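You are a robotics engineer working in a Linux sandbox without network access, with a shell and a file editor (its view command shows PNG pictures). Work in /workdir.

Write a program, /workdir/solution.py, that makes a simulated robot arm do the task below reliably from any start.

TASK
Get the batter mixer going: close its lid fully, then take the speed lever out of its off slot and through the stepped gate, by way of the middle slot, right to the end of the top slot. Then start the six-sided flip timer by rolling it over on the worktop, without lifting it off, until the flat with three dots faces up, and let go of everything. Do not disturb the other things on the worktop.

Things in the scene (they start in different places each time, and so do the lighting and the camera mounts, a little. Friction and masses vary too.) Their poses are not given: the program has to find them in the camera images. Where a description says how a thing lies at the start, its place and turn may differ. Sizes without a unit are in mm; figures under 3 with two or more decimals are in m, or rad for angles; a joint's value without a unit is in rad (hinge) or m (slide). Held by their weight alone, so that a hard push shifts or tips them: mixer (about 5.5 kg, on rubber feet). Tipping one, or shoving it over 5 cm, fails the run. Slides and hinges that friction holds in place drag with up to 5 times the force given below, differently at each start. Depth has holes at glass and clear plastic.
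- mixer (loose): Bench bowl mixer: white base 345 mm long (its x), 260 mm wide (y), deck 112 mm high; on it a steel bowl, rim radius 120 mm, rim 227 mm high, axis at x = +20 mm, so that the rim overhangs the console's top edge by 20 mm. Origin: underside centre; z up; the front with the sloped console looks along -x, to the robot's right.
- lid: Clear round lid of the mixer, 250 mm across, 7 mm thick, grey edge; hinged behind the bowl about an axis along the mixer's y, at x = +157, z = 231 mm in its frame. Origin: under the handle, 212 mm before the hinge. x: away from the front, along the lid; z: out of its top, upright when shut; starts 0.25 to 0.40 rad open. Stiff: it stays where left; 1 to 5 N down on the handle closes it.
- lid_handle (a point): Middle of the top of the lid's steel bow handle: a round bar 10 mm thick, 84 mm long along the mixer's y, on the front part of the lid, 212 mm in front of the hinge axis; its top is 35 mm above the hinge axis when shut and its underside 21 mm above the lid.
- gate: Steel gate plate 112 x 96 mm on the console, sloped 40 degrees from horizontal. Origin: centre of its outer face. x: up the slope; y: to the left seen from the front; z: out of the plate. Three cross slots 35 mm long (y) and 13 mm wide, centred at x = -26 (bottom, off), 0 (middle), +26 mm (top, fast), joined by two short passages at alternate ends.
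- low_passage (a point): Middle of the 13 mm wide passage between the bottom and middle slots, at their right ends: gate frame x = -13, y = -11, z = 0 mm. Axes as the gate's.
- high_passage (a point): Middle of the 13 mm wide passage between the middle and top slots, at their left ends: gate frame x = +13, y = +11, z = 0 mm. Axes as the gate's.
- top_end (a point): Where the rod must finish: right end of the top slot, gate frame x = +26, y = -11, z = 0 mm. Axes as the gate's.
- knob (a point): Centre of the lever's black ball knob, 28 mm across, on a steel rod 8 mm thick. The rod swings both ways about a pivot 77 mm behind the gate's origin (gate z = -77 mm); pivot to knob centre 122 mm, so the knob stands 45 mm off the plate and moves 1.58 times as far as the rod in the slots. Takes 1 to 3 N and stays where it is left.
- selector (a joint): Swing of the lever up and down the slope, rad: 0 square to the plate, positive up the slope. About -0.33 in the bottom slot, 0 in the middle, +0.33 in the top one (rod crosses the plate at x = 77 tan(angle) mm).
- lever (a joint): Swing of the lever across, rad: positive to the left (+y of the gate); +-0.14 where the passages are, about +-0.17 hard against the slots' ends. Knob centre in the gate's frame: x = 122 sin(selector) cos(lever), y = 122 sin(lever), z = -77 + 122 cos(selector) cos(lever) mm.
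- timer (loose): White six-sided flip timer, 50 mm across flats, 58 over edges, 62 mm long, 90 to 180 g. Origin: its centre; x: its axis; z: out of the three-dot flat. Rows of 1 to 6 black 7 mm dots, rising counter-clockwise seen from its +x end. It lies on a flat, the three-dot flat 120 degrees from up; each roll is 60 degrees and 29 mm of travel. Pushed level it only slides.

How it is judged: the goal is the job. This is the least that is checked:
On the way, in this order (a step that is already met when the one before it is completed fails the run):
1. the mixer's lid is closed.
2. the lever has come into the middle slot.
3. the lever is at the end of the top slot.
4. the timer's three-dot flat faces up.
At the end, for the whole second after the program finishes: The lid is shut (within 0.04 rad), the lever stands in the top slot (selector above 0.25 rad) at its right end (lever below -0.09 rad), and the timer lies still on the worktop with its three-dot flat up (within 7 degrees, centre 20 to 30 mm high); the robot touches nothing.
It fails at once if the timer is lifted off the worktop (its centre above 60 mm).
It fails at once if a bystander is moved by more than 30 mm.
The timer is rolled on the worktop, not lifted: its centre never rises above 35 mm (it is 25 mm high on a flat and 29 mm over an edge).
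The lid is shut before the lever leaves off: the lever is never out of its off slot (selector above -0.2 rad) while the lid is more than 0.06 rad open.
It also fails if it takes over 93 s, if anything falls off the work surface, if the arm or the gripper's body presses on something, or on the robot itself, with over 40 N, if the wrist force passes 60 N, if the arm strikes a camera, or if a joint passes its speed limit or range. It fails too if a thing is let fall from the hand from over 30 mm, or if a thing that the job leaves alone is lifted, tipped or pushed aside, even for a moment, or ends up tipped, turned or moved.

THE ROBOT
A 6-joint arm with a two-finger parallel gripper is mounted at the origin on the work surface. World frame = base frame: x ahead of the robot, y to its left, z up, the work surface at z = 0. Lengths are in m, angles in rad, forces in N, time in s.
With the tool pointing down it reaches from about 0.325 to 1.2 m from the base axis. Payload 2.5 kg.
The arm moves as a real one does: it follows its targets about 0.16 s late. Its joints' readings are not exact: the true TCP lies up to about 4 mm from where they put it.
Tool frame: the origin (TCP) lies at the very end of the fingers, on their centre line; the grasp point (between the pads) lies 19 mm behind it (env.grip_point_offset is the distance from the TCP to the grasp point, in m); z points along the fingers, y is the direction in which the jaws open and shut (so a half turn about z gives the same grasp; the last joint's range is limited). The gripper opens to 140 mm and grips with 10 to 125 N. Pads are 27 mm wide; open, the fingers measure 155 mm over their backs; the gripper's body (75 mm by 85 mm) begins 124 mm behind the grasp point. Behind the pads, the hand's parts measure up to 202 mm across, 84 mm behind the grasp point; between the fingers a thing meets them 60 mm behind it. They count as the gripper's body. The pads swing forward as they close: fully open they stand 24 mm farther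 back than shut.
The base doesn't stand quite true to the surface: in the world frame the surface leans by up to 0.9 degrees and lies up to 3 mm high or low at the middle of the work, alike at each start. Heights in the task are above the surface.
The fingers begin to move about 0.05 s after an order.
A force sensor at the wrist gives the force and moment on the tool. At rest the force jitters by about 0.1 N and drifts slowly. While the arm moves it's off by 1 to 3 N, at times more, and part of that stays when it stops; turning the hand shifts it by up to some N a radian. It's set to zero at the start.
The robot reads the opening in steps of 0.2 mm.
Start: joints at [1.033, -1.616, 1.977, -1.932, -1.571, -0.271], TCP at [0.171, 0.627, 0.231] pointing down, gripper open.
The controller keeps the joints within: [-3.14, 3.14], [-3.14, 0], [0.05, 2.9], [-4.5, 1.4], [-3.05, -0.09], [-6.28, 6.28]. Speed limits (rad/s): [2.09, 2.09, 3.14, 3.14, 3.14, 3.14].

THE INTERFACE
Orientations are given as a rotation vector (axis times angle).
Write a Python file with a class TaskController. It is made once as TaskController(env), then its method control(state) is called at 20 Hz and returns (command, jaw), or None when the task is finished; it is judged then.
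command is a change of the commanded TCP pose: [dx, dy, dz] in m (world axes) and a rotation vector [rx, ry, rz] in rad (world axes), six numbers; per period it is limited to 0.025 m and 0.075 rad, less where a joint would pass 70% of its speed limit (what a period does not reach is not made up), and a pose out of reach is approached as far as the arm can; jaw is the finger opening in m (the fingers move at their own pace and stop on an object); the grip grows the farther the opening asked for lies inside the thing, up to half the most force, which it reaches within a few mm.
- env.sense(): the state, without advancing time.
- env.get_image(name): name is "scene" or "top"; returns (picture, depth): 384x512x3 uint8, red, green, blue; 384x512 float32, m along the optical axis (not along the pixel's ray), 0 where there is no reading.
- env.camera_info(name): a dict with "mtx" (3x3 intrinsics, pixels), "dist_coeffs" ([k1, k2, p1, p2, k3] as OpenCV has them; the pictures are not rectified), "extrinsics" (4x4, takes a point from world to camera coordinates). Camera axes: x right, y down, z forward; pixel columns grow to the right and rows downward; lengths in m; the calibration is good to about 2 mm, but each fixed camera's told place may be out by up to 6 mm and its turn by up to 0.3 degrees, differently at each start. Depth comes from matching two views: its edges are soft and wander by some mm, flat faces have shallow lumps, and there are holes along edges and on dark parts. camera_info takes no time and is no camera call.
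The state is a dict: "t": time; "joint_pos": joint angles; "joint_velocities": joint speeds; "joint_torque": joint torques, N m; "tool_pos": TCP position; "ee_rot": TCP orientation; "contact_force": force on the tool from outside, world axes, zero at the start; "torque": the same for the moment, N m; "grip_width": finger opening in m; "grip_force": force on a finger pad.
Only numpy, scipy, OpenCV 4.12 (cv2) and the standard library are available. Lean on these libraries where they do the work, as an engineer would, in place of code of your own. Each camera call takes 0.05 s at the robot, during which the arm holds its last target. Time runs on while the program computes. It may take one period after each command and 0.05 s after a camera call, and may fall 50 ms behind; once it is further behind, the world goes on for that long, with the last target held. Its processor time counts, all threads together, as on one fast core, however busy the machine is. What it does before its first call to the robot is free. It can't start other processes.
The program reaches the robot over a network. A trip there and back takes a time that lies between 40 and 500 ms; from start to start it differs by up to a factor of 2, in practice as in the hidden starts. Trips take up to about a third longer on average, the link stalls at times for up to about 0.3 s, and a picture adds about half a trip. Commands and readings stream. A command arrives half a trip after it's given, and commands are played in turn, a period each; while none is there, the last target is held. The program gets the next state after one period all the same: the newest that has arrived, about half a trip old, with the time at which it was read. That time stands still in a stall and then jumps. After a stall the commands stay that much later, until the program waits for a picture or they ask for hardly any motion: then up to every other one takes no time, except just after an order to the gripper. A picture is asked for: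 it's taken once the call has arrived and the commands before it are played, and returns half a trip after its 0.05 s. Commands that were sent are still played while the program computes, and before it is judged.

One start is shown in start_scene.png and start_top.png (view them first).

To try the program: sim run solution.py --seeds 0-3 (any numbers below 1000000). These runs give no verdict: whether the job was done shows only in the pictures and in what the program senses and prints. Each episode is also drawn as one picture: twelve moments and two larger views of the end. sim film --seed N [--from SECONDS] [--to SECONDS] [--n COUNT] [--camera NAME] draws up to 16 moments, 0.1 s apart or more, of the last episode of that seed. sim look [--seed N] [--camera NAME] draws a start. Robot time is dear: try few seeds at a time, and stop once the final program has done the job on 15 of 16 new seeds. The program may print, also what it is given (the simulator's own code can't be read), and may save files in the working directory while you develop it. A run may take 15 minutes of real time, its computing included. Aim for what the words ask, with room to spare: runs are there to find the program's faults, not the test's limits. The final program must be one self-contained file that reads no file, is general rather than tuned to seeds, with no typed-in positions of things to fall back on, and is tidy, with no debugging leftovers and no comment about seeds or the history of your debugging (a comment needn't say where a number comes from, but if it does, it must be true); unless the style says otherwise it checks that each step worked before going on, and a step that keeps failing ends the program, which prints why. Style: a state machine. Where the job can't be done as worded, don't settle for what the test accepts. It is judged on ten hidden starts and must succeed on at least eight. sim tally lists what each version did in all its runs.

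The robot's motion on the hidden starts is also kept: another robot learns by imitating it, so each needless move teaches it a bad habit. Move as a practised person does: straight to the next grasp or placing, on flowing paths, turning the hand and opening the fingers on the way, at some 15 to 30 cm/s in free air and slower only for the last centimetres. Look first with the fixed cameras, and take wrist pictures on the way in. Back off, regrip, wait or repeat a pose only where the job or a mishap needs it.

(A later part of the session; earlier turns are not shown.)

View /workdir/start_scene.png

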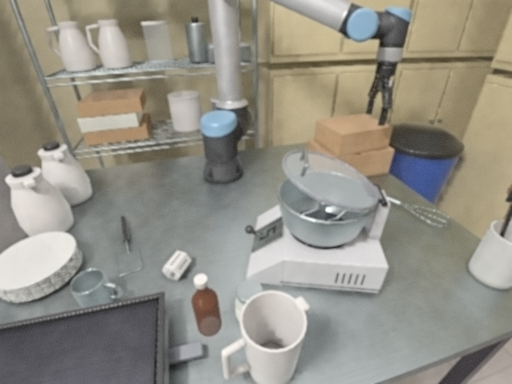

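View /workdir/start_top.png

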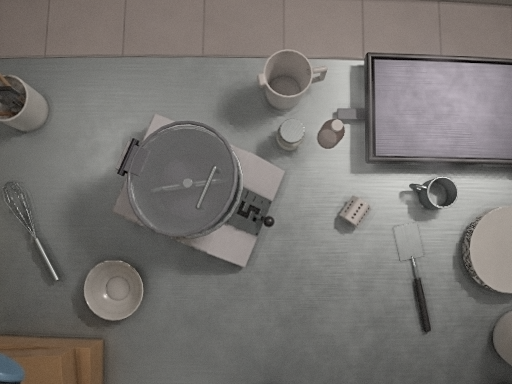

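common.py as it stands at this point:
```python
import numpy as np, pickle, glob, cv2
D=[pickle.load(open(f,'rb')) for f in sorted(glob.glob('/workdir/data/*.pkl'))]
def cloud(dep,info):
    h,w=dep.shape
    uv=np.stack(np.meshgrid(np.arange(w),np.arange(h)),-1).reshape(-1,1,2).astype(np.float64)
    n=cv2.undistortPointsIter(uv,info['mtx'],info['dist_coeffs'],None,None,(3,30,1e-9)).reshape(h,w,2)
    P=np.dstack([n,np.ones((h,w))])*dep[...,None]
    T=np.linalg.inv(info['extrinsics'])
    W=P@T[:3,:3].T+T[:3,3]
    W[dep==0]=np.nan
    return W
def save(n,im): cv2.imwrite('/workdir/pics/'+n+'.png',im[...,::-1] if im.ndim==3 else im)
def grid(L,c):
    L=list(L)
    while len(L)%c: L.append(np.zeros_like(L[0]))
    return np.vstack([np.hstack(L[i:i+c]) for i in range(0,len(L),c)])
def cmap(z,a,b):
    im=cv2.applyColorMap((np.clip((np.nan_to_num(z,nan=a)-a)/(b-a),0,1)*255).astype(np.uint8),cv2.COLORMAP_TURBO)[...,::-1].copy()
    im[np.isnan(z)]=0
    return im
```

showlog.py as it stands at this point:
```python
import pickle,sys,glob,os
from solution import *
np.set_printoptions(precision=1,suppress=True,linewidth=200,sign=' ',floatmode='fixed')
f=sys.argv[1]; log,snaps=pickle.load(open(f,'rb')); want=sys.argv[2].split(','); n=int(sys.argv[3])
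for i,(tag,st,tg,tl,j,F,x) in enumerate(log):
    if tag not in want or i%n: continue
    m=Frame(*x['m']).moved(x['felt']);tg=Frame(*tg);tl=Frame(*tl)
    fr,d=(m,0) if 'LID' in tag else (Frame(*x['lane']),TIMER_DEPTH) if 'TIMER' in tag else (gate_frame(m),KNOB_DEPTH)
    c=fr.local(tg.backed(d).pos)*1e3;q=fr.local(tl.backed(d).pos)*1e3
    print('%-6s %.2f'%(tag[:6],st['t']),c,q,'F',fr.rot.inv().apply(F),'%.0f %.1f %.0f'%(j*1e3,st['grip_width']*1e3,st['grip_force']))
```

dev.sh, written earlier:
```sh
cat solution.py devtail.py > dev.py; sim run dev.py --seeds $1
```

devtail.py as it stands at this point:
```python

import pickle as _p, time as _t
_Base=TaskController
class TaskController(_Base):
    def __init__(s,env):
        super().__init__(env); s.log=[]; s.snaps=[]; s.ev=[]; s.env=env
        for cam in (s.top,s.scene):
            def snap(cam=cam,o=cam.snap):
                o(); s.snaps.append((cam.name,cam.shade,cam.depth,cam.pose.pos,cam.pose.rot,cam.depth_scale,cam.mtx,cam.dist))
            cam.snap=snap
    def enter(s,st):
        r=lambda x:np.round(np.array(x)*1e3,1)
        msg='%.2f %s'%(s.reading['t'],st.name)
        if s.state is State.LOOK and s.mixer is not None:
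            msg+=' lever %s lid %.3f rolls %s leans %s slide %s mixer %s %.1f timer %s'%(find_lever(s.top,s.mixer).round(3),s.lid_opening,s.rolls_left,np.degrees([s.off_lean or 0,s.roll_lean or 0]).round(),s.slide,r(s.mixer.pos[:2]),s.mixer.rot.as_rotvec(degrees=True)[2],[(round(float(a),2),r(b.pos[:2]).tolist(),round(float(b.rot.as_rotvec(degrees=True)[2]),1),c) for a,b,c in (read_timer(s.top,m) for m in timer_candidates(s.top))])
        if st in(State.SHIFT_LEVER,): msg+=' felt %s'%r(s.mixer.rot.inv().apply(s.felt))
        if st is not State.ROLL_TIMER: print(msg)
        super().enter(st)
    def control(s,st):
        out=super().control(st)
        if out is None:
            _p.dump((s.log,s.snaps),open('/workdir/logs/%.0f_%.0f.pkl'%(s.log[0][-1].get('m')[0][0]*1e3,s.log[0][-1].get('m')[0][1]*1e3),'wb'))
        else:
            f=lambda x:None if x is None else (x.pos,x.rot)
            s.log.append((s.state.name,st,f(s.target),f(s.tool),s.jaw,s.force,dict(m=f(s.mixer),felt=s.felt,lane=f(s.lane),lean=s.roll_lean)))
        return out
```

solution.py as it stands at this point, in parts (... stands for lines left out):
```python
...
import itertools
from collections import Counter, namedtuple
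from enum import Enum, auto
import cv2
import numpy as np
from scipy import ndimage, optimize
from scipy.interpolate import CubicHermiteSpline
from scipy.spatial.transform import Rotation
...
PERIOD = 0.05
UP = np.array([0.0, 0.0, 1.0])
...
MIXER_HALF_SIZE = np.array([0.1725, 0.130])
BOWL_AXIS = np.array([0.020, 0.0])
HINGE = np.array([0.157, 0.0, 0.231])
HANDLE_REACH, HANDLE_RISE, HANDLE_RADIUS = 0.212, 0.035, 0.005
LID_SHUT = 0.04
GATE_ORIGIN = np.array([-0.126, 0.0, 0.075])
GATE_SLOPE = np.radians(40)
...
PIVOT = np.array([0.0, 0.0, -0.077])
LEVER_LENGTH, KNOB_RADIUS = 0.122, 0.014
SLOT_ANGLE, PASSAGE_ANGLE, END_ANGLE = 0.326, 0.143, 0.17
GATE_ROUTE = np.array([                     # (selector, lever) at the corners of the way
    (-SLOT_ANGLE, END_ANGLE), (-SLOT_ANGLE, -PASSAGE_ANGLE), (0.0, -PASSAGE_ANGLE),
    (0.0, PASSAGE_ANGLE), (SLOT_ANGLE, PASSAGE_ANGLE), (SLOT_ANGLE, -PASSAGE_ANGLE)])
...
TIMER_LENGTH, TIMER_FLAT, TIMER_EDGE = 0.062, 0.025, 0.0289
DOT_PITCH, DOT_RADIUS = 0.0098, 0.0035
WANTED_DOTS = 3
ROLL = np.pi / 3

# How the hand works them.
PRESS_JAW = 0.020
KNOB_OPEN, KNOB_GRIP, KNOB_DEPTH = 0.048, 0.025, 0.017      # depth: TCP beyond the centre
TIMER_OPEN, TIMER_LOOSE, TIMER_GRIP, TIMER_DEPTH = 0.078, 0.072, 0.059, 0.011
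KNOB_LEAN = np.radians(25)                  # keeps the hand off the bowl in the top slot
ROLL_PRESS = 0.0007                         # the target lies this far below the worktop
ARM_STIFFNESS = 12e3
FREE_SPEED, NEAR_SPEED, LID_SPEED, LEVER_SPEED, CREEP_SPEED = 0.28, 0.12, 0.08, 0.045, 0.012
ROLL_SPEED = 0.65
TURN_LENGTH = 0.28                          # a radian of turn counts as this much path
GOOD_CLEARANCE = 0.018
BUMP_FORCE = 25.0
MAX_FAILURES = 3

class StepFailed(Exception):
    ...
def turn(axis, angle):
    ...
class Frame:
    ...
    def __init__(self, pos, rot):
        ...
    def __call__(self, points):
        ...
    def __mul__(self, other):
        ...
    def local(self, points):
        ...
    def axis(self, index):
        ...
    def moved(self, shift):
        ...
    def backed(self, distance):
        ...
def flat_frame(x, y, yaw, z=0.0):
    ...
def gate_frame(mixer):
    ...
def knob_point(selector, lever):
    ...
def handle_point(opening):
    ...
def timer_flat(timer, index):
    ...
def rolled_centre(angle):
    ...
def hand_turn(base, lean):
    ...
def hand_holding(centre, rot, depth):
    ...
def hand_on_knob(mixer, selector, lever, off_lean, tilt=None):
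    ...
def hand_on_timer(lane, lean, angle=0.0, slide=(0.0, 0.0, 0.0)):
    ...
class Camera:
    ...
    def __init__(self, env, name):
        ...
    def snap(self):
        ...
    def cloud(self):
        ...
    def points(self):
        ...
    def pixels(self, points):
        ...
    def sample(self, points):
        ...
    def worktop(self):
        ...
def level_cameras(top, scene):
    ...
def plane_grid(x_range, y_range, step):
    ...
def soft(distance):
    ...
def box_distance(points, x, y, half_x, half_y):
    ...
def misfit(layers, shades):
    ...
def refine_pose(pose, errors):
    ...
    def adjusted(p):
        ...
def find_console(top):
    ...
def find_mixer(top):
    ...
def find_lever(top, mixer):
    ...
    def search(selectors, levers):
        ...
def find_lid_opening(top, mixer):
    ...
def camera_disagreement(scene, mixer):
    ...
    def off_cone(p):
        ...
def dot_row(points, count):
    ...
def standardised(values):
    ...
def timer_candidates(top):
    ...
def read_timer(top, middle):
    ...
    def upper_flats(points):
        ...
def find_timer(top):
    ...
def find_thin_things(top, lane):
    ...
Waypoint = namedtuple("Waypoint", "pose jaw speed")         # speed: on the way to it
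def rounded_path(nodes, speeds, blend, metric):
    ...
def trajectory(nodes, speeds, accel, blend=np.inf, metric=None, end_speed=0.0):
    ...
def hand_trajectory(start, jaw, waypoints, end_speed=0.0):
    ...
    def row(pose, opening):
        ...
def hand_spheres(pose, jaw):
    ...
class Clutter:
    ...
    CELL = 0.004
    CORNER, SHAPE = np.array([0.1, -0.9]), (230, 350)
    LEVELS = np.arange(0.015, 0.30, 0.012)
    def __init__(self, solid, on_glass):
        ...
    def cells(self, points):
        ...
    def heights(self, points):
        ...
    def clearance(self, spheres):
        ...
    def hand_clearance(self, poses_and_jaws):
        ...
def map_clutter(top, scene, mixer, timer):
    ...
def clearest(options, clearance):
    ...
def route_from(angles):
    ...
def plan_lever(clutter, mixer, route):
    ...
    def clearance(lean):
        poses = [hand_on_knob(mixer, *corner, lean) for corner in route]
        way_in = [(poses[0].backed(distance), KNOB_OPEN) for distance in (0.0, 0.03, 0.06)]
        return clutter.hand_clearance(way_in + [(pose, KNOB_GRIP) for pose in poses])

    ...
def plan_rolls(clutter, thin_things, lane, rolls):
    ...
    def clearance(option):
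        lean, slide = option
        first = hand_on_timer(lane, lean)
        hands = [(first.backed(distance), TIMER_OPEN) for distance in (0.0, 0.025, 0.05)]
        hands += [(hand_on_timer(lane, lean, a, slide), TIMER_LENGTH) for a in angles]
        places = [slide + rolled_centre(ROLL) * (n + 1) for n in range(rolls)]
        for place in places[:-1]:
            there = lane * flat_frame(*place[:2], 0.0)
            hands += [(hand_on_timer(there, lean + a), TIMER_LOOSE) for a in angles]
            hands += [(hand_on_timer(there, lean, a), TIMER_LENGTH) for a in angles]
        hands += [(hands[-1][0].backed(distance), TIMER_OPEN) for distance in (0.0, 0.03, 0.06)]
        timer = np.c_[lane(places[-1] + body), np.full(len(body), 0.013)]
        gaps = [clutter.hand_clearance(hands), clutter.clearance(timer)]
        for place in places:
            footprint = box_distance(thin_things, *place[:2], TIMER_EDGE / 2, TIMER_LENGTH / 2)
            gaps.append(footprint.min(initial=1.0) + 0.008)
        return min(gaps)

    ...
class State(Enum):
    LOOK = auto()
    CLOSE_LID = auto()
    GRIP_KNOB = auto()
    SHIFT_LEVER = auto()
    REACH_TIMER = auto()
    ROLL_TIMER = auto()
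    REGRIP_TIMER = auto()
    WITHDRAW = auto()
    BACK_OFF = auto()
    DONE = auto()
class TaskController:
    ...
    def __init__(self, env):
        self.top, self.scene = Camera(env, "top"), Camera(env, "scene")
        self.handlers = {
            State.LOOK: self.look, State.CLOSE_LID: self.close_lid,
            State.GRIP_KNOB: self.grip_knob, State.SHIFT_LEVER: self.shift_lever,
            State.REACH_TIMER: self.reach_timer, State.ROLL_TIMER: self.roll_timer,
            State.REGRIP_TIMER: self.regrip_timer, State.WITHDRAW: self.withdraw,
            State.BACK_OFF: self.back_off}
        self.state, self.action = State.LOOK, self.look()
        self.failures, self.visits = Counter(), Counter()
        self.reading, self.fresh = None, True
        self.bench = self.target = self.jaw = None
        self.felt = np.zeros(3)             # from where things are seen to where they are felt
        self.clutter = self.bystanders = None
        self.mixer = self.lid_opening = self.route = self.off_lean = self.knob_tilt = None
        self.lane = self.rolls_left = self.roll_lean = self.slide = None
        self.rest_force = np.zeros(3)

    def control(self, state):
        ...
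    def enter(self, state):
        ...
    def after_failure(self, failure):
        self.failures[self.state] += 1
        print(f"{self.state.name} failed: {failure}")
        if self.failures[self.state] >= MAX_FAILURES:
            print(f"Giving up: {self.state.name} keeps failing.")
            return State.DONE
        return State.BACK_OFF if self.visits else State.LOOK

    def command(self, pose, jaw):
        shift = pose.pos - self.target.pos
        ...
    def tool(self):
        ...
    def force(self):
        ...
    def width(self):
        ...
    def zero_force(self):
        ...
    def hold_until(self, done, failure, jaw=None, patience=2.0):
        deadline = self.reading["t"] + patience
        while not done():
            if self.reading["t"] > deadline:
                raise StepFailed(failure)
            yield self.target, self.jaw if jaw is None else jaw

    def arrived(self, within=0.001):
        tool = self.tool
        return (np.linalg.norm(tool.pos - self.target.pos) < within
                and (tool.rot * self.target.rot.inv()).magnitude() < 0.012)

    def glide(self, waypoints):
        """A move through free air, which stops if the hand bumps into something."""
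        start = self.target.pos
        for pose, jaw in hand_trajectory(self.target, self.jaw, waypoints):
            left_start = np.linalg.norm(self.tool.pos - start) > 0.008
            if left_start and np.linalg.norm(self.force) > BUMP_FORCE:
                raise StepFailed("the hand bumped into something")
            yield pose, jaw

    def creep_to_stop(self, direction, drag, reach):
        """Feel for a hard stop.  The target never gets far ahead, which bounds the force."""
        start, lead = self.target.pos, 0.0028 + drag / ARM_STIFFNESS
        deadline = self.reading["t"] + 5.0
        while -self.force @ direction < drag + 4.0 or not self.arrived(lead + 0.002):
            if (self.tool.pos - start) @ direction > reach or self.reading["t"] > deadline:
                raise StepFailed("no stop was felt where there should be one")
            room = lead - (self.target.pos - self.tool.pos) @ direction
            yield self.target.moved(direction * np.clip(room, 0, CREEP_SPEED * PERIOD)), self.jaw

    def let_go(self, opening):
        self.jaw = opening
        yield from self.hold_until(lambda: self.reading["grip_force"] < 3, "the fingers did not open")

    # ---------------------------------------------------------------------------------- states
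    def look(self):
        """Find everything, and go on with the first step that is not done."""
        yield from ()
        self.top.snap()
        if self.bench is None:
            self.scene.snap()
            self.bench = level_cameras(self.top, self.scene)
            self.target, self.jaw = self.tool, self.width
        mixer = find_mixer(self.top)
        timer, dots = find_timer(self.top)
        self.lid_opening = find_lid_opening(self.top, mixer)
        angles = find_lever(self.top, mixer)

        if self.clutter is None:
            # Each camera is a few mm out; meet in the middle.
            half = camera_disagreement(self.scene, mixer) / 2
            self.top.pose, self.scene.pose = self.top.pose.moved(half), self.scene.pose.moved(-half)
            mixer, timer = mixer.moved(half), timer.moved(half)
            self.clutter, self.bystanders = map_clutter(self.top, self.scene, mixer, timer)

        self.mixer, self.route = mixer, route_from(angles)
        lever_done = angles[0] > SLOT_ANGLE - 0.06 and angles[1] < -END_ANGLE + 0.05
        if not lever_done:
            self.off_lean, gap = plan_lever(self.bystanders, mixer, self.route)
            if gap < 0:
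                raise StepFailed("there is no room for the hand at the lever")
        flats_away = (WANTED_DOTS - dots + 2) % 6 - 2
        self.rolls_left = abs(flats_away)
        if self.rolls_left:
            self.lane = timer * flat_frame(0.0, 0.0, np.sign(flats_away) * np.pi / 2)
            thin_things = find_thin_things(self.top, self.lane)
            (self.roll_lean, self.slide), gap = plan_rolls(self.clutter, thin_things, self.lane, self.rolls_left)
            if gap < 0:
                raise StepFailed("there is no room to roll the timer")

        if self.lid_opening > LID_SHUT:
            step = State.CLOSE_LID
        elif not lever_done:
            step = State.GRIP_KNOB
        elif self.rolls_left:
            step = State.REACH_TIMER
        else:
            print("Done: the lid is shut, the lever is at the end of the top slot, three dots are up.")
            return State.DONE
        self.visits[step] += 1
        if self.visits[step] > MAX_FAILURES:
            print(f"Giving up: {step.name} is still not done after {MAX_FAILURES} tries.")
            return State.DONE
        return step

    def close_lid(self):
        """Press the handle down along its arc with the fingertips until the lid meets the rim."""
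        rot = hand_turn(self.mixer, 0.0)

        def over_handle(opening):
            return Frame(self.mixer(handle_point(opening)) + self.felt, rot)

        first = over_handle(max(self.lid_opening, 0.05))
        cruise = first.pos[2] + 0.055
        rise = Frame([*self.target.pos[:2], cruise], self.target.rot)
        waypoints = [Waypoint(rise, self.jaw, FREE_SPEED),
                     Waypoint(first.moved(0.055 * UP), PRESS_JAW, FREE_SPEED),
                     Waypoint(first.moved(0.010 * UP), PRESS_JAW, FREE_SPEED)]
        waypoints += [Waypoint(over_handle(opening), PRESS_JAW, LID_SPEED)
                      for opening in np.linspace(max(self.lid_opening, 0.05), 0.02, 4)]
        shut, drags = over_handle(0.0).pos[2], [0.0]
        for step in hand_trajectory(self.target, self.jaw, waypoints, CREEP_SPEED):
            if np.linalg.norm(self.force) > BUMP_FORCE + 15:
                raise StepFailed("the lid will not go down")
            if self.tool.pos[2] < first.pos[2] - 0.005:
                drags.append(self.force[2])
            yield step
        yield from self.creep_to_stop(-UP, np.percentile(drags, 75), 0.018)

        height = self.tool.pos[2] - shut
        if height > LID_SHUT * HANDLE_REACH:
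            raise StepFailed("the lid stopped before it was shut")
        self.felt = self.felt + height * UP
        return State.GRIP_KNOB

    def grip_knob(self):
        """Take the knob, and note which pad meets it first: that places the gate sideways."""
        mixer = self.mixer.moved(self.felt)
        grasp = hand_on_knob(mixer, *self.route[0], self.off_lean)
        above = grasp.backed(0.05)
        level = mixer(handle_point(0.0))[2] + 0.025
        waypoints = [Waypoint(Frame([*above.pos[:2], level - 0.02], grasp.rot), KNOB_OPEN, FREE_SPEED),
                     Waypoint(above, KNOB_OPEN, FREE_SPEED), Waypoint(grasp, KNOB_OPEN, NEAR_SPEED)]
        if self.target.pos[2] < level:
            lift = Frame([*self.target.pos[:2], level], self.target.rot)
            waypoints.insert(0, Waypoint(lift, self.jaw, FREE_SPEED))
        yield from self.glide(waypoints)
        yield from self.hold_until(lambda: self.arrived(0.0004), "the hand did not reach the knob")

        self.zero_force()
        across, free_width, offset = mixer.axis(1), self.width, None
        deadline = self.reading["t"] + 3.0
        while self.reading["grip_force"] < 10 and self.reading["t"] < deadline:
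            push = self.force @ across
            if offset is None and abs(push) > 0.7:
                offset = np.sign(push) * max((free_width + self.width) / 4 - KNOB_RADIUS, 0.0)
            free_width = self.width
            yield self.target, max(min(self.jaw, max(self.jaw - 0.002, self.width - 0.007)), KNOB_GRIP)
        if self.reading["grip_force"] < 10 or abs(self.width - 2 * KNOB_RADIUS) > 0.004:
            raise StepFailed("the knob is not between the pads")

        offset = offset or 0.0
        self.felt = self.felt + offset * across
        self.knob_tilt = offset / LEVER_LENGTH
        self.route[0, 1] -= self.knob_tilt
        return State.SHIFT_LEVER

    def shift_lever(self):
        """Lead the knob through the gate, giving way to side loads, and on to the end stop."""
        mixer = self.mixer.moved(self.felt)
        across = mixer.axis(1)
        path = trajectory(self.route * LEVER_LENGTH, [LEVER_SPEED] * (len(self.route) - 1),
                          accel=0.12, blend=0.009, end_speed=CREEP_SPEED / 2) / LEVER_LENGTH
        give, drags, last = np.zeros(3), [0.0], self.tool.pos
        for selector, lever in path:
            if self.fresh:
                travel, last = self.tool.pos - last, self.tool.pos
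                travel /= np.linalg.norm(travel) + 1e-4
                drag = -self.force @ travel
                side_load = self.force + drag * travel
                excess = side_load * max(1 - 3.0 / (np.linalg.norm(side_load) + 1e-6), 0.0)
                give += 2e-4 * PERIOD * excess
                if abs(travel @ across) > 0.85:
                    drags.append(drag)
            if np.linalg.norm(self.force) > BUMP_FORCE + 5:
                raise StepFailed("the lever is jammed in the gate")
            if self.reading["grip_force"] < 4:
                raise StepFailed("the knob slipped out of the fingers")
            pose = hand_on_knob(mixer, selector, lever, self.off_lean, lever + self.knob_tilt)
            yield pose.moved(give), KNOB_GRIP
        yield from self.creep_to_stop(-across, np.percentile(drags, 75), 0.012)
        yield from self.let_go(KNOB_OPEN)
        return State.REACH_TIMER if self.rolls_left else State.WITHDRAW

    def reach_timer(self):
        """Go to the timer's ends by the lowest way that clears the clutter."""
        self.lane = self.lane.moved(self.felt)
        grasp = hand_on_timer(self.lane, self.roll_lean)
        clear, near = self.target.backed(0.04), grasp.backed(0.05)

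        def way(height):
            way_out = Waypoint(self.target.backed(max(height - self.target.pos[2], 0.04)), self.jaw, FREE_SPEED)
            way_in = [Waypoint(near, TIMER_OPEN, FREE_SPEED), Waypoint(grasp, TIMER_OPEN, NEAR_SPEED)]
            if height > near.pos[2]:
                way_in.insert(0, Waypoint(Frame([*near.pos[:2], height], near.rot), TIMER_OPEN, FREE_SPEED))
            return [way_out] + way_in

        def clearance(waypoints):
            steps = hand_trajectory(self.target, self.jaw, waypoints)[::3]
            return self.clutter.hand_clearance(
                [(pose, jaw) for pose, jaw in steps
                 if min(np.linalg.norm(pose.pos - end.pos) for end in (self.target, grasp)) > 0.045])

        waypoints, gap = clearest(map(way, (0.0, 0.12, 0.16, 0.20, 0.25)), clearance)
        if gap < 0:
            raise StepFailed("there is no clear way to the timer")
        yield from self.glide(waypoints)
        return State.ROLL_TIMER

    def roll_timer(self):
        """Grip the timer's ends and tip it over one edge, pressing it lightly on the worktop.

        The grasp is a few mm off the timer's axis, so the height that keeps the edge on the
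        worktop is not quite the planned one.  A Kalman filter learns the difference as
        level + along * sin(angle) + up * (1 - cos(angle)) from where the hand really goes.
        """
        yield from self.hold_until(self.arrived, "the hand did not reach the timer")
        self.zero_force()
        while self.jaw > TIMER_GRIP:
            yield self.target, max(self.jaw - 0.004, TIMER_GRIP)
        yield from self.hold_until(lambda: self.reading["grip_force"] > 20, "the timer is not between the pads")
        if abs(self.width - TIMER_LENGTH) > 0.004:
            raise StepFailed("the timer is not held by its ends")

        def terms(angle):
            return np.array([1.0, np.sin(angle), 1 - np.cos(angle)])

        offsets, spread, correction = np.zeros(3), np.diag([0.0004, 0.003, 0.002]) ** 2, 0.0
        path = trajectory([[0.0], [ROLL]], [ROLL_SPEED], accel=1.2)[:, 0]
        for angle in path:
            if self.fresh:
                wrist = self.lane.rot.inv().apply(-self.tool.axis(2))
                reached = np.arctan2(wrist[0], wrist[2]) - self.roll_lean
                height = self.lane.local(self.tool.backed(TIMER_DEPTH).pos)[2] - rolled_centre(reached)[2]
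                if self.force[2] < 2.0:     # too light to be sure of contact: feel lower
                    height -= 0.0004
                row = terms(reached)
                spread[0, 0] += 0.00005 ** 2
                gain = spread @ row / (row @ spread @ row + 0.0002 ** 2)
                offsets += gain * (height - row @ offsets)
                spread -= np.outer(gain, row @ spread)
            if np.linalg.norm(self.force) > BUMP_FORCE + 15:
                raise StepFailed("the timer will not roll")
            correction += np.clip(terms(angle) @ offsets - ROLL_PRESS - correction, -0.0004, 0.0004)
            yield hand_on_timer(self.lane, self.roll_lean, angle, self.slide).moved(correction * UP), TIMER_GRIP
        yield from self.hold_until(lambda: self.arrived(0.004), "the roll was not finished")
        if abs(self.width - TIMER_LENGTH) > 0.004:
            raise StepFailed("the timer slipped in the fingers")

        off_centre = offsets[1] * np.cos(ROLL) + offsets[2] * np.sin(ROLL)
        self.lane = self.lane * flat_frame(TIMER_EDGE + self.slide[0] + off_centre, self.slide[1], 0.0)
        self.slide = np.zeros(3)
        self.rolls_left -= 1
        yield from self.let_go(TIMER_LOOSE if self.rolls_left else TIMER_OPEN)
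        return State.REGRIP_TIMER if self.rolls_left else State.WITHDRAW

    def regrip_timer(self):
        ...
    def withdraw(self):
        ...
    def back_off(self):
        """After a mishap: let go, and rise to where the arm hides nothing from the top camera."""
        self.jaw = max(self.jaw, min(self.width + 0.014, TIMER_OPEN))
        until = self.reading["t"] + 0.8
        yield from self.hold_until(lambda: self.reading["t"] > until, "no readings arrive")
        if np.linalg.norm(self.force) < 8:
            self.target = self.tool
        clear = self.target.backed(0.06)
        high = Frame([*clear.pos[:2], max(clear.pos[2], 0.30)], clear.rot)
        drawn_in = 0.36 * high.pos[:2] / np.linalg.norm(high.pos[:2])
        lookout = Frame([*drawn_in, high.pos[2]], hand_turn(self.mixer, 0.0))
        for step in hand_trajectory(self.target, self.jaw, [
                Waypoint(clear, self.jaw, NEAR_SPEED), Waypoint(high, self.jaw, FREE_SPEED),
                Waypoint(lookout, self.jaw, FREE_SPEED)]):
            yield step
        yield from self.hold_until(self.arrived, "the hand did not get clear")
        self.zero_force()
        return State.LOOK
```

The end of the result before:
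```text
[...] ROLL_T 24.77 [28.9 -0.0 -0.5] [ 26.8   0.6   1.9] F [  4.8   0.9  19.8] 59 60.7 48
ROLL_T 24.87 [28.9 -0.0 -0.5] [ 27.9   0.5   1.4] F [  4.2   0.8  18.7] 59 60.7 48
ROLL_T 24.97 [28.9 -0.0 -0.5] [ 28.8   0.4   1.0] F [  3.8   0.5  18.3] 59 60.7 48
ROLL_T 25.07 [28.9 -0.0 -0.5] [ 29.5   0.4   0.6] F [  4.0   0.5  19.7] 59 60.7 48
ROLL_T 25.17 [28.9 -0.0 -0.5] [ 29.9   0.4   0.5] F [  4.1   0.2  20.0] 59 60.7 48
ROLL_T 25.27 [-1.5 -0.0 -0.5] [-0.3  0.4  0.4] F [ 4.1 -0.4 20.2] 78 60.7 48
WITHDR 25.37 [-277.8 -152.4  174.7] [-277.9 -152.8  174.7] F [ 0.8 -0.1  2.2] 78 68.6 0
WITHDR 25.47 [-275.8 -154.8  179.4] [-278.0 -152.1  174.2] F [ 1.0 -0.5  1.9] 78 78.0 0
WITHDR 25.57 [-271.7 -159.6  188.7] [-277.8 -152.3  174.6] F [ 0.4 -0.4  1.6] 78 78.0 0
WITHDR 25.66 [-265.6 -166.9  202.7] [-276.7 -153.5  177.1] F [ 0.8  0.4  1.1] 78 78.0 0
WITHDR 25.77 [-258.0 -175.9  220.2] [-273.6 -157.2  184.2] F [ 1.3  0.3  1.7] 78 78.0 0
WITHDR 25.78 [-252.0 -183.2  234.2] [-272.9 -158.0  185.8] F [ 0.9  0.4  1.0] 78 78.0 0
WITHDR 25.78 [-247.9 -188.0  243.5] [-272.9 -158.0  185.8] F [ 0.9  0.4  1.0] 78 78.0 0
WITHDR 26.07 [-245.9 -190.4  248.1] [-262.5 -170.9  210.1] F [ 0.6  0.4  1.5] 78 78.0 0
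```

```bash
cd /workdir; python3 - <<'E'
s=open('solution.py').read()
def rep(a,b):
    global s
    assert s.count(a)==1,(s.count(a),a)
    s=s.replace(a,b)
rep('''ROLL_PRESS = 0.0007                         # the target lies this far below the worktop
ARM_STIFFNESS = 12e3
''','''ROLL_PRESS = 0.0005                         # the target lies this far below the worktop
ARM_STIFFNESS, EDGE_STIFFNESS = 12e3, 50e3  # N/m: the arm; the held timer on the worktop
SWING_SAG = 0.0018                          # the lagging arm cuts inside its arc, per (rad/s)^2
APPROACH = 0.065                            # the straight last stretch before a grasp
''')
rep('''    def creep_to_stop(self, direction, drag, reach):
        """Feel for a hard stop.  The target never gets far ahead, which bounds the force."""
        start, lead = self.target.pos, 0.0028 + drag / ARM_STIFFNESS
        deadline = self.reading["t"] + 5.0
        while -self.force @ direction < drag + 4.0 or not self.arrived(lead + 0.002):
            if (self.tool.pos - start) @ direction > reach or self.reading["t"] > deadline:
                raise StepFailed("no stop was felt where there should be one")
            room = lead - (self.target.pos - self.tool.pos) @ direction
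            yield self.target.moved(direction * np.clip(room, 0, CREEP_SPEED * PERIOD)), self.jaw
''','''    def creep_to_stop(self, pose_at, direction, drag, reach):
        """Feel along pose_at(distance) for a hard stop, and return the distance to it.

        The target never gets far ahead of the hand, which bounds the force.
        """
        distance, lead = 0.0, 0.003 + drag / ARM_STIFFNESS
        deadline = self.reading["t"] + 5.0
        while True:
            behind = (self.target.pos - self.tool.pos) @ direction
            if -self.force @ direction > drag + (4.5 if behind < lead + 0.002 else 10.0):
                return distance - behind
            if distance > reach or self.reading["t"] > deadline:
                raise StepFailed("no stop was felt where there should be one")
            distance += np.clip(lead - behind, 0, CREEP_SPEED * PERIOD)
            yield pose_at(distance), self.jaw
''')
rep('''np.linspace(max(self.lid_opening, 0.05), 0.02, 4)]''','''np.linspace(max(self.lid_opening, 0.05), 0.025, 4)]''')
rep('''        yield from self.creep_to_stop(-UP, np.percentile(drags, 75), 0.018)
''','''        nearly = self.target
        yield from self.creep_to_stop(lambda d: nearly.moved(-d * UP), -UP, np.percentile(drags, 75), 0.020)
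''')
rep('''        self.felt = self.felt + height * UP
        return State.GRIP_KNOB''','''        self.felt = self.felt + height * UP
        return State.WITHDRAW if self.lever_done else State.GRIP_KNOB''')
rep('''        lever_done = angles[0]''','''        self.lever_done = angles[0]''')
rep("        if not lever_done:","        if not self.lever_done:")
rep("        elif not lever_done:","        elif not self.lever_done:")
rep('''        self.rest_force = np.zeros(3)
''','''        self.lever_done = self.gave_up = False
        self.rest_force = np.zeros(3)
''')
rep('''        give, drags, last = np.zeros(3), [0.0], self.tool.pos
''','''        give, drags, last = np.zeros(3), [0.0], self.tool.pos

        def hand(selector, lever):
            return hand_on_knob(mixer, selector, lever, self.off_lean, lever + self.knob_tilt).moved(give)

''')
rep('''            pose = hand_on_knob(mixer, selector, lever, self.off_lean, lever + self.knob_tilt)
            yield pose.moved(give), KNOB_GRIP
        yield from self.creep_to_stop(-across, np.percentile(drags, 75), 0.012)
''','''            yield hand(selector, lever), KNOB_GRIP
        beyond = yield from self.creep_to_stop(
            lambda d: hand(SLOT_ANGLE, -PASSAGE_ANGLE - d / LEVER_LENGTH), -across,
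            np.percentile(drags, 75), 0.012)
        if beyond < -0.003:
            raise StepFailed("the lever stopped short of the slot's end")
''')
rep("above = grasp.backed(0.05)","above = grasp.backed(APPROACH)")
rep("for distance in (0.0, 0.03, 0.06)]\n        return","for distance in (0.0, APPROACH / 2, APPROACH)]\n        return")
rep("for distance in (0.0, 0.025, 0.05)]","for distance in (0.0, APPROACH / 2, APPROACH)]")
rep("clear, near = self.target.backed(0.04), grasp.backed(0.05)","near = grasp.backed(APPROACH)")
rep('''            way_out = Waypoint(self.target.backed(max(height - self.target.pos[2], 0.04)), self.jaw, FREE_SPEED)
''','''            clear = self.target.backed(max(height - self.target.pos[2], APPROACH))
''')
rep("return [way_out] + way_in","return [Waypoint(clear, self.jaw, FREE_SPEED)] + way_in")
rep('''    def arrived(self, within=0.001):
        tool = self.tool
        return (np.linalg.norm(tool.pos - self.target.pos) < within
                and (tool.rot * self.target.rot.inv()).magnitude() < 0.012)''','''    def arrived(self, distance=0.001, angle=0.01):
        tool = self.tool
        return (np.linalg.norm(tool.pos - self.target.pos) < distance
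                and (tool.rot * self.target.rot.inv()).magnitude() < angle)''')
rep('''self.hold_until(self.arrived, "the hand did not reach the timer")''','''self.hold_until(lambda: self.arrived(0.005, 0.05), "the hand did not reach the timer")''')
rep("self.arrived(0.004), ","self.arrived(0.004, 0.03), ")
rep("        for angle in path:\n","        for angle, rate in zip(path, np.diff(path, prepend=0.0) / PERIOD):\n")
rep('''                if self.force[2] < 2.0:     # too light to be sure of contact: feel lower
                    height -= 0.0004
''','''                # With too little force to be sure of contact, the worktop is taken to be lower.
                height += self.force[2] / EDGE_STIFFNESS if self.force[2] > 3.0 else -0.0003
''')
rep('''            correction += np.clip(terms(angle) @ offsets - ROLL_PRESS - correction, -0.0004, 0.0004)
''','''            wanted = terms(angle) @ offsets - ROLL_PRESS + SWING_SAG * rate ** 2
            correction += np.clip(wanted - correction, -0.0004, 0.0004)
''')
rep('''        if self.failures[self.state] >= MAX_FAILURES:
            print(f"Giving up: {self.state.name} keeps failing.")
            return State.DONE
        return State.BACK_OFF if self.visits else State.LOOK
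''','''        if self.failures[self.state] >= MAX_FAILURES:
            print(f"Giving up: {self.state.name} keeps failing.")
            if self.state in (State.LOOK, State.BACK_OFF):
                return State.DONE
            self.gave_up = True
        return State.BACK_OFF if self.visits else State.LOOK
''')
rep('''        self.jaw = max(self.jaw, min(self.width + 0.014, TIMER_OPEN))
''','''        self.jaw = max(self.jaw, min(self.width + 0.014, TIMER_OPEN))
        yield from hand_trajectory(self.target, self.jaw, [Waypoint(self.tool, self.jaw, FREE_SPEED)])
''')
rep('''        for step in hand_trajectory(self.target, self.jaw, [
                Waypoint(clear, self.jaw, NEAR_SPEED), Waypoint(high, self.jaw, FREE_SPEED),
                Waypoint(lookout, self.jaw, FREE_SPEED)]):
            yield step
''','''        yield from hand_trajectory(self.target, self.jaw, [
            Waypoint(clear, self.jaw, NEAR_SPEED), Waypoint(high, self.jaw, FREE_SPEED),
            Waypoint(lookout, self.jaw, FREE_SPEED)])
''')
rep('''        self.zero_force()
        return State.LOOK''','''        self.zero_force()
        return State.DONE if self.gave_up else State.LOOK''')
open('solution.py','w').write(s)
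s=open('devtail.py').read()
rep("        if st is not State.ROLL_TIMER: print(msg)\n","""        L=s.log[getattr(s,'i0',0):]; s.i0=len(s.log)
        if L:
            F=np.array([l[5] for l in L]); q=lambda v:np.round(v,1).tolist()
            if s.state is State.CLOSE_LID: msg+=' lid drag %.1f'%np.median(F[-30:-5,2])
            if s.state is State.GRIP_KNOB: msg+=' lid peak %.1f'%F[:15,2].max()
            if s.state is State.SHIFT_LEVER:
                G=gate_frame(s.mixer).rot.inv().apply(F); msg+=' lever Fmin %s Fmax %s med|y| %.1f end %s'%(q(G[:-8].min(0)),q(G[:-8].max(0)),np.median(abs(G[:,1])),q(gate_frame(s.mixer.moved(s.felt)).local(s.tool.backed(KNOB_DEPTH).pos)*1e3))+' endF %.1f'%G[-8:,1].max()
            if s.state is State.ROLL_TIMER:
                k=[i for i,l in enumerate(L) if l[1]['grip_force']>35]; msg+=' Fz %s'%np.round(F[k[2::4],2]).astype(int).tolist()
            if s.state in(State.REACH_TIMER,State.REGRIP_TIMER): msg+=' maxF %.1f'%np.linalg.norm(F[6:],axis=1).max() if len(F)>6 else ''
        print(msg)
""")
open('devtail.py','w').write(s)
E
bash dev.sh 1-4
```

```text
seed 1: ran (26.5 s, 0.39 s of it while the program computed)
  peaks (forces smoothed over 0.04 s; joint_speed as a share of its limit): {'wrist_N': 21.86, 'joint_speed': 0.42}
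  printed:
    0.00 CLOSE_LID lever [-0.339  0.114] lid 0.292 rolls 2 leans [ 25. -30.] slide [0. 0. 0.] mixer [635.3 271.7] 89.4 timer [(0.91, [473.5, -137.3], 27.1, 5)]
    5.33 GRIP_KNOB lid drag 1.4
    8.64 SHIFT_LEVER felt [-0.  -1.5  2.7] lid peak 21.3
    14.04 REACH_TIMER lever Fmin [-6.5, -3.3, -2.2] Fmax [6.1, 8.3, 9.7] med|y| 2.7 end [38.2, -23.5, 36.9] endF 18.4
    16.94 ROLL_TIMER maxF 2.8
    19.88 REGRIP_TIMER Fz [7, 7, 10, 14, 14, 6, 5, 5, 4, 4, 7, 11]
    21.44 ROLL_TIMER maxF 1.7
    24.14 WITHDRAW Fz [5, 8, 10, 11, 10, 4, 3, 5, 4, 5, 9, 12]
    24.93 LOOK
    Done: the lid is shut, the lever is at the end of the top slot, three dots are up.
    24.93 DONE lever [ 0.292 -0.188] lid -0.006 rolls 0 leans [ 25. -30.] slide [0. 0. 0.] mixer [635.  271.8] 89.6 timer [(0.88, [501.0, -190.0], 27.2, 3)]
seed 2: ran (27.46 s, 0.59 s of it while the program computed)
  peaks (forces smoothed over 0.04 s; joint_speed as a share of its limit): {'wrist_N': 33.55, 'joint_speed': 0.49}
  printed:
    0.00 CLOSE_LID lever [-0.318  0.028] lid 0.331 rolls 2 leans [ 25. -30.] slide [0. 0. 0.] mixer [536.4 187. ] 67.0 timer [(0.32, [570.8, -425.3], -55.7, 2), (0.31, [556.1, -367.2], 132.3, 6), (0.9, [469.0, -202.9], -2.7, 5)]
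    6.17 GRIP_KNOB lid drag 1.6
    9.57 SHIFT_LEVER felt [-0.   0.5  0.7] lid peak 30.8
    14.72 REACH_TIMER lever Fmin [-3.3, -3.7, -7.5] Fmax [-0.0, 5.1, 6.2] med|y| 3.5 end [38.1, -22.8, 36.4] endF 17.4
    17.33 ROLL_TIMER maxF 1.7
    20.58 REGRIP_TIMER Fz [6, 7, 8, 13, 17, 12, 7, 6, 5, 5, 7, 10]
    22.12 ROLL_TIMER maxF 1.8
    24.93 WITHDRAW Fz [3, 6, 7, 8, 9, 6, 5, 3, 4, 5, 9, 14]
    25.73 LOOK
    Done: the lid is shut, the lever is at the end of the top slot, three dots are up.
    25.73 DONE lever [ 0.32  -0.172] lid -0.004 rolls 0 leans [ 25. -30.] slide [0. 0. 0.] mixer [535.6 187.6] 67.7 timer [(0.39, [584.5, -424.0], -103.3, 2), (0.87, [467.3, -263.0], -2.5, 3)]
seed 3: ran (36.45 s, 0.55 s of it while the program computed)
  peaks (forces smoothed over 0.04 s; joint_speed as a share of its limit): {'wrist_N': 23.17, 'joint_speed': 0.4}
  printed:
    0.00 CLOSE_LID lever [-0.328  0.072] lid 0.264 rolls 2 leans [ 25. -30.] slide [0. 0. 0.] mixer [583.3 277.3] 80.4 timer [(0.94, [543.3, -115.7], -10.9, 5)]
    5.19 GRIP_KNOB lid drag 0.9
    8.54 SHIFT_LEVER felt [0.  0.  2.3] lid peak 21.9
    13.78 REACH_TIMER lever Fmin [-3.9, -3.3, -1.9] Fmax [1.4, 4.3, 9.0] med|y| 2.5 end [38.2, -22.5, 36.9] endF 16.1
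    16.34 ROLL_TIMER maxF 1.6
    19.69 REGRIP_TIMER Fz [5, 7, 3, 1, 7, 14, 3, 1, 4, 7, 7, 9]
    21.24 ROLL_TIMER maxF 1.9
    24.04 WITHDRAW Fz [4, 8, 3, 7, 9, 4, 4, 6, 3, 5, 13, 14]
    24.84 LOOK
    24.84 GRIP_KNOB lever [ 0.113 -0.023] lid 0.003 rolls 0 leans [ 25. -30.] slide [0. 0. 0.] mixer [577.3 260.6] 66.3 timer [(0.94, [532.3, -171.9], -11.5, 3)]
    GRIP_KNOB failed: the knob is not between the pads
    31.52 BACK_OFF lid peak 0.2
    34.82 LOOK
    Done: the lid is shut, the lever is at the end of the top slot, three dots are up.
    34.82 DONE lever [ 0.314 -0.168] lid -0.004 rolls 0 leans [ 25. -30.] slide [0. 0. 0.] mixer [583.5 277.4] 80.5 timer [(0.28, [592.8, -437.8], 0.1, 4), (0.94, [532.2, -171.9], -11.6, 3)]
seed 4: ran (28.14 s, 0.42 s of it while the program computed)
  peaks (forces smoothed over 0.04 s; joint_speed as a share of its limit): {'wrist_N': 24.61, 'joint_speed': 0.42}
  printed:
    0.00 CLOSE_LID lever [-0.318  0.114] lid 0.327 rolls 2 leans [ 25. -30.] slide [ 0.    -0.015  0.   ] mixer [659.7 206.5] 67.3 timer [(0.95, [545.6, -95.6], 35.4, 5)]
    6.39 GRIP_KNOB lid drag 1.0
    9.79 SHIFT_LEVER felt [-0.  -3.7  1.3] lid peak 23.7
    15.44 REACH_TIMER lever Fmin [-4.1, -3.5, -2.0] Fmax [3.1, 4.9, 12.9] med|y| 2.5 end [37.9, -25.4, 37.9] endF 17.3
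    18.29 ROLL_TIMER maxF 2.6
    21.34 REGRIP_TIMER Fz [6, 6, 5, 6, 6, 6, 5, 3, 3, 3, 7, 11]
    22.89 ROLL_TIMER maxF 1.6
    25.69 WITHDRAW Fz [3, 5, 7, 8, 10, 5, 4, 4, 4, 4, 8, 11]
    26.49 LOOK
    Done: the lid is shut, the lever is at the end of the top slot, three dots are up.
    26.49 DONE lever [ 0.313 -0.185] lid 0.000 rolls 0 leans [ 25. -30.] slide [0. 0. 0.] mixer [659.9 206.6] 67.3 timer [(0.91, [563.8, -152.5], 33.8, 3)]
seed 1 drawn, picture: /workdir/pics/film_26_1.png
seed 2 drawn, picture: /workdir/pics/film_26_2.png
seed 3 drawn, picture: /workdir/pics/film_26_3.png
seed 4 drawn, picture: /workdir/pics/film_26_4.png
4 run
```

View /workdir/pics/film_26_3.png

```bash
cd /workdir; ls logs; cat > t8.py <<'E'
from common import save,grid,cmap
import pickle,glob
from solution import *
def cam(sn):
    c=Camera.__new__(Camera);c.name,c.shade,c.depth,p,r,c.depth_scale,c.mtx,c.dist=sn;c.pose=Frame(p,r)
    px=np.dstack(np.meshgrid(np.arange(512),np.arange(384))).astype(np.float32)
    c.rays=np.dstack([cv2.undistortPoints(px.reshape(-1,1,2),c.mtx,c.dist).reshape(384,512,2),np.ones((384,512))]);return c
if __name__=='__main__':
  L=[]
  for f in sorted(glob.glob('logs/*.pkl')):
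    log,sn=pickle.load(open(f,'rb'));c=cam(sn[2]);m=Frame(*log[0][-1]['m'])
    p=find_console(c);print(f,m.local(p.pos).round(3),(p.rot*m.rot.inv()).as_rotvec(degrees=True)[2].round(1))
    g=plane_grid((-.25,0),(-.16,.16),.0008)+[0,0,.075];px=c.pixels(m(g)).astype(np.float32)
    L+=[cv2.cvtColor((np.exp(c.sample(m(g)))-10).astype(np.uint8),cv2.COLOR_GRAY2RGB),cmap(cv2.remap(c.cloud()[...,2].astype(np.float32),px,None,0),0,.2)]
  save('a',grid(L,4))
E
python3 t8.py;  python3 showlog.py logs/660_207.pkl GRIP_KNOB,SHIFT_LEVER 1 | awk 'NR>48 && (NR<76 || NR%3==0)'; python3 showlog.py logs/536_187.pkl CLOSE_LID,GRIP_KNOB 1 | awk 'NR>92 && NR<126'
```

View /workdir/pics/a.png

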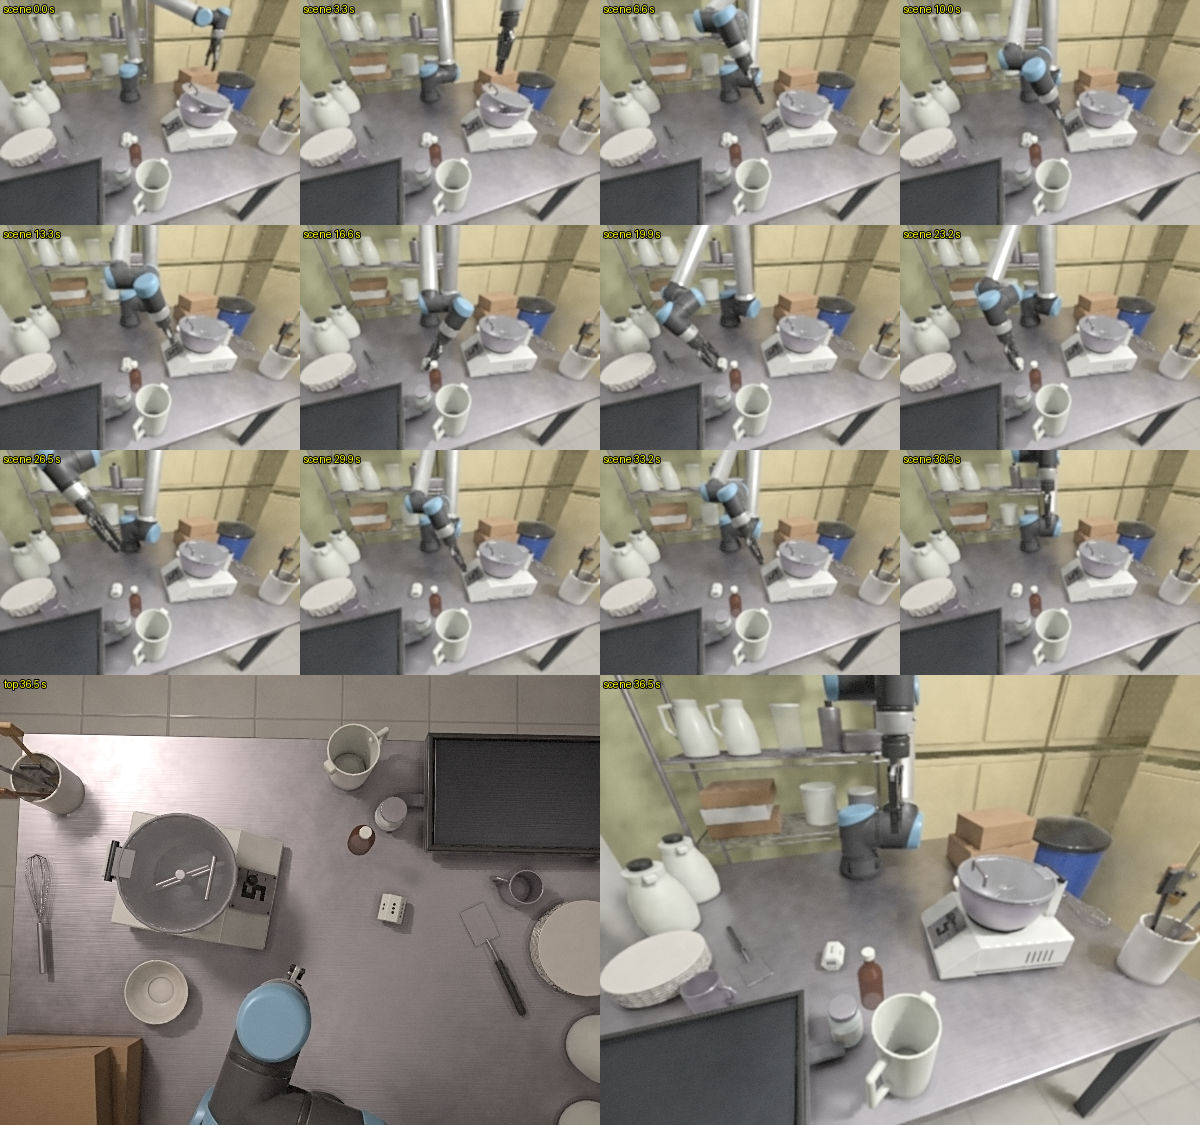

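```text
536_187.pkl
581_284.pkl
583_277.pkl
635_272.pkl
660_206.pkl
logs/536_187.pkl [-0.125  0.009  0.   ] 0.3
logs/581_284.pkl [-0.122  0.004  0.   ] 0.3
logs/583_277.pkl [-0.125  0.06   0.   ] -7.1
logs/635_272.pkl [-0.123  0.011  0.   ] 0.9
logs/660_206.pkl [-0.123  0.006  0.   ] 1.5
CLOSE_ 5.33 [-54.2   0.0 270.4] [-53.9  -0.1 273.0] F [-1.0 -1.3  1.0] 20 20.0 1
CLOSE_ 5.38 [-54.2   0.0 269.8] [-54.0  -0.1 272.3] F [-0.7 -0.6  1.2] 20 20.0 1
CLOSE_ 5.42 [-54.2   0.0 269.2] [-54.1  -0.1 271.9] F [-0.7 -0.6  1.4] 20 20.0 1
CLOSE_ 5.47 [-54.2   0.0 268.6] [-54.2  -0.1 271.7] F [-0.9 -0.8  1.3] 20 20.0 1
CLOSE_ 5.53 [-54.2   0.0 268.3] [-54.2  -0.2 271.6] F [-1.0 -0.3  1.3] 20 20.0 1
CLOSE_ 5.58 [-54.2   0.0 268.2] [-54.2  -0.2 271.5] F [-1.0 -0.3  1.5] 20 20.0 1
CLOSE_ 5.63 [-54.2   0.0 268.0] [-54.2  -0.2 271.2] F [-1.4 -0.4  1.6] 20 20.0 1
CLOSE_ 5.67 [-54.2   0.0 267.6] [-54.2  -0.2 270.9] F [-1.8 -0.6  1.7] 20 20.0 1
CLOSE_ 5.72 [-54.2   0.0 267.2] [-54.2  -0.2 270.4] F [-1.8 -0.8  1.9] 20 20.0 1
CLOSE_ 5.78 [-54.2   0.0 266.6] [-54.2  -0.1 269.9] F [-2.0 -0.7  1.8] 20 20.0 1
CLOSE_ 5.83 [-54.2   0.0 266.1] [-54.2  -0.1 269.4] F [-1.8 -0.5  1.9] 20 20.0 1
CLOSE_ 5.88 [-54.2   0.0 265.7] [-54.3  -0.1 268.9] F [-1.8 -0.4  1.7] 20 20.0 1
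CLOSE_ 5.93 [-54.2   0.0 265.2] [-54.3  -0.1 268.5] F [-2.0 -0.1  1.5] 20 20.0 1
CLOSE_ 5.98 [-54.2   0.0 264.8] [-54.3  -0.1 268.1] F [-1.6 -0.1  1.6] 20 20.0 1
CLOSE_ 6.03 [-54.2   0.0 264.4] [-54.3  -0.1 267.6] F [-1.5  0.1  1.6] 20 20.0 1
CLOSE_ 6.08 [-54.2   0.0 263.9] [-54.3  -0.1 267.2] F [-1.6  0.0  1.3] 20 20.0 1
CLOSE_ 6.12 [-54.2   0.0 263.6] [-54.2  -0.2 266.9] F [-2.6  1.2  7.5] 20 20.0 4
GRIP_K 6.17 [ 187.2    0.0  111.4] [188.7  -0.3 113.2] F [  5.4   3.7  12.1] 20 20.0 6
GRIP_K 6.22 [ 188.6    0.0  113.1] [188.6  -0.4 113.1] F [  7.5   5.7  16.5] 20 20.0 9
GRIP_K 6.28 [ 191.0    0.0  115.8] [188.5  -0.5 112.9] F [  9.4   7.6  20.8] 20 20.0 11
GRIP_K 6.33 [ 193.9    0.0  119.4] [188.5  -0.6 112.8] F [ 11.7   9.7  25.3] 20 20.0 13
GRIP_K 6.38 [ 196.0    0.0  122.0] [188.4  -0.7 112.7] F [ 13.6  11.8  28.9] 20 20.0 15
GRIP_K 6.42 [ 196.8    0.0  124.4] [188.4  -0.7 112.7] F [ 13.0  11.9  28.5] 20 20.0 15
GRIP_K 6.47 [ 196.2    0.1  127.5] [188.6  -0.6 112.9] F [  8.1   9.1  19.7] 21 20.0 10
GRIP_K 6.53 [ 194.2    0.2  131.2] [189.0  -0.3 113.5] F [-1.3  1.2  2.9] 21 20.0 1
GRIP_K 6.58 [ 190.9    0.4  135.3] [ 190.2    0.0  115.0] F [-1.0 -0.3 -0.7] 22 20.0 0
GRIP_K 6.62 [ 186.3    0.6  139.9] [ 191.7    0.1  116.8] F [-0.4  0.0  0.1] 23 20.0 0
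GRIP_K 6.67 [ 180.6    0.8  144.9] [193.5  -0.0 119.3] F [-0.2 -0.2 -0.5] 25 20.2 0
GRIP_K 6.72 [ 173.7    1.1  150.4] [194.8  -0.0 121.9] F [ 1.1 -0.3 -1.2] 26 20.7 0
GRIP_K 6.78 [ 165.6    1.4  156.3] [195.1  -0.0 124.8] F [ 1.0 -0.3 -0.8] 28 21.3 0
GRIP_K 6.82 [ 156.5    1.8  162.6] [ 194.5    0.1  127.5] F [ 1.9 -0.7 -0.6] 30 22.2 0
GRIP_K 6.88 [ 147.2    2.1  168.7] [ 192.2    0.2  131.8] F [ 1.8 -0.6  0.2] 32 23.4 0
GRIP_K 6.93 [ 137.8    2.5  174.7] [ 188.2    0.4  136.7] F [ 1.7 -0.2 -0.1] 34 25.6 0
Traceback (most recent call last):
  File "/workdir/showlog.py", line 4, in <module>
    f=sys.argv[1]; log,snaps=pickle.load(open(f,'rb')); want=sys.argv[2].split(','); n=int(sys.argv[3])
                                         ~~~~^^^^^^^^
FileNotFoundError: [Errno 2] No such file or directory: 'logs/660_207.pkl'
```

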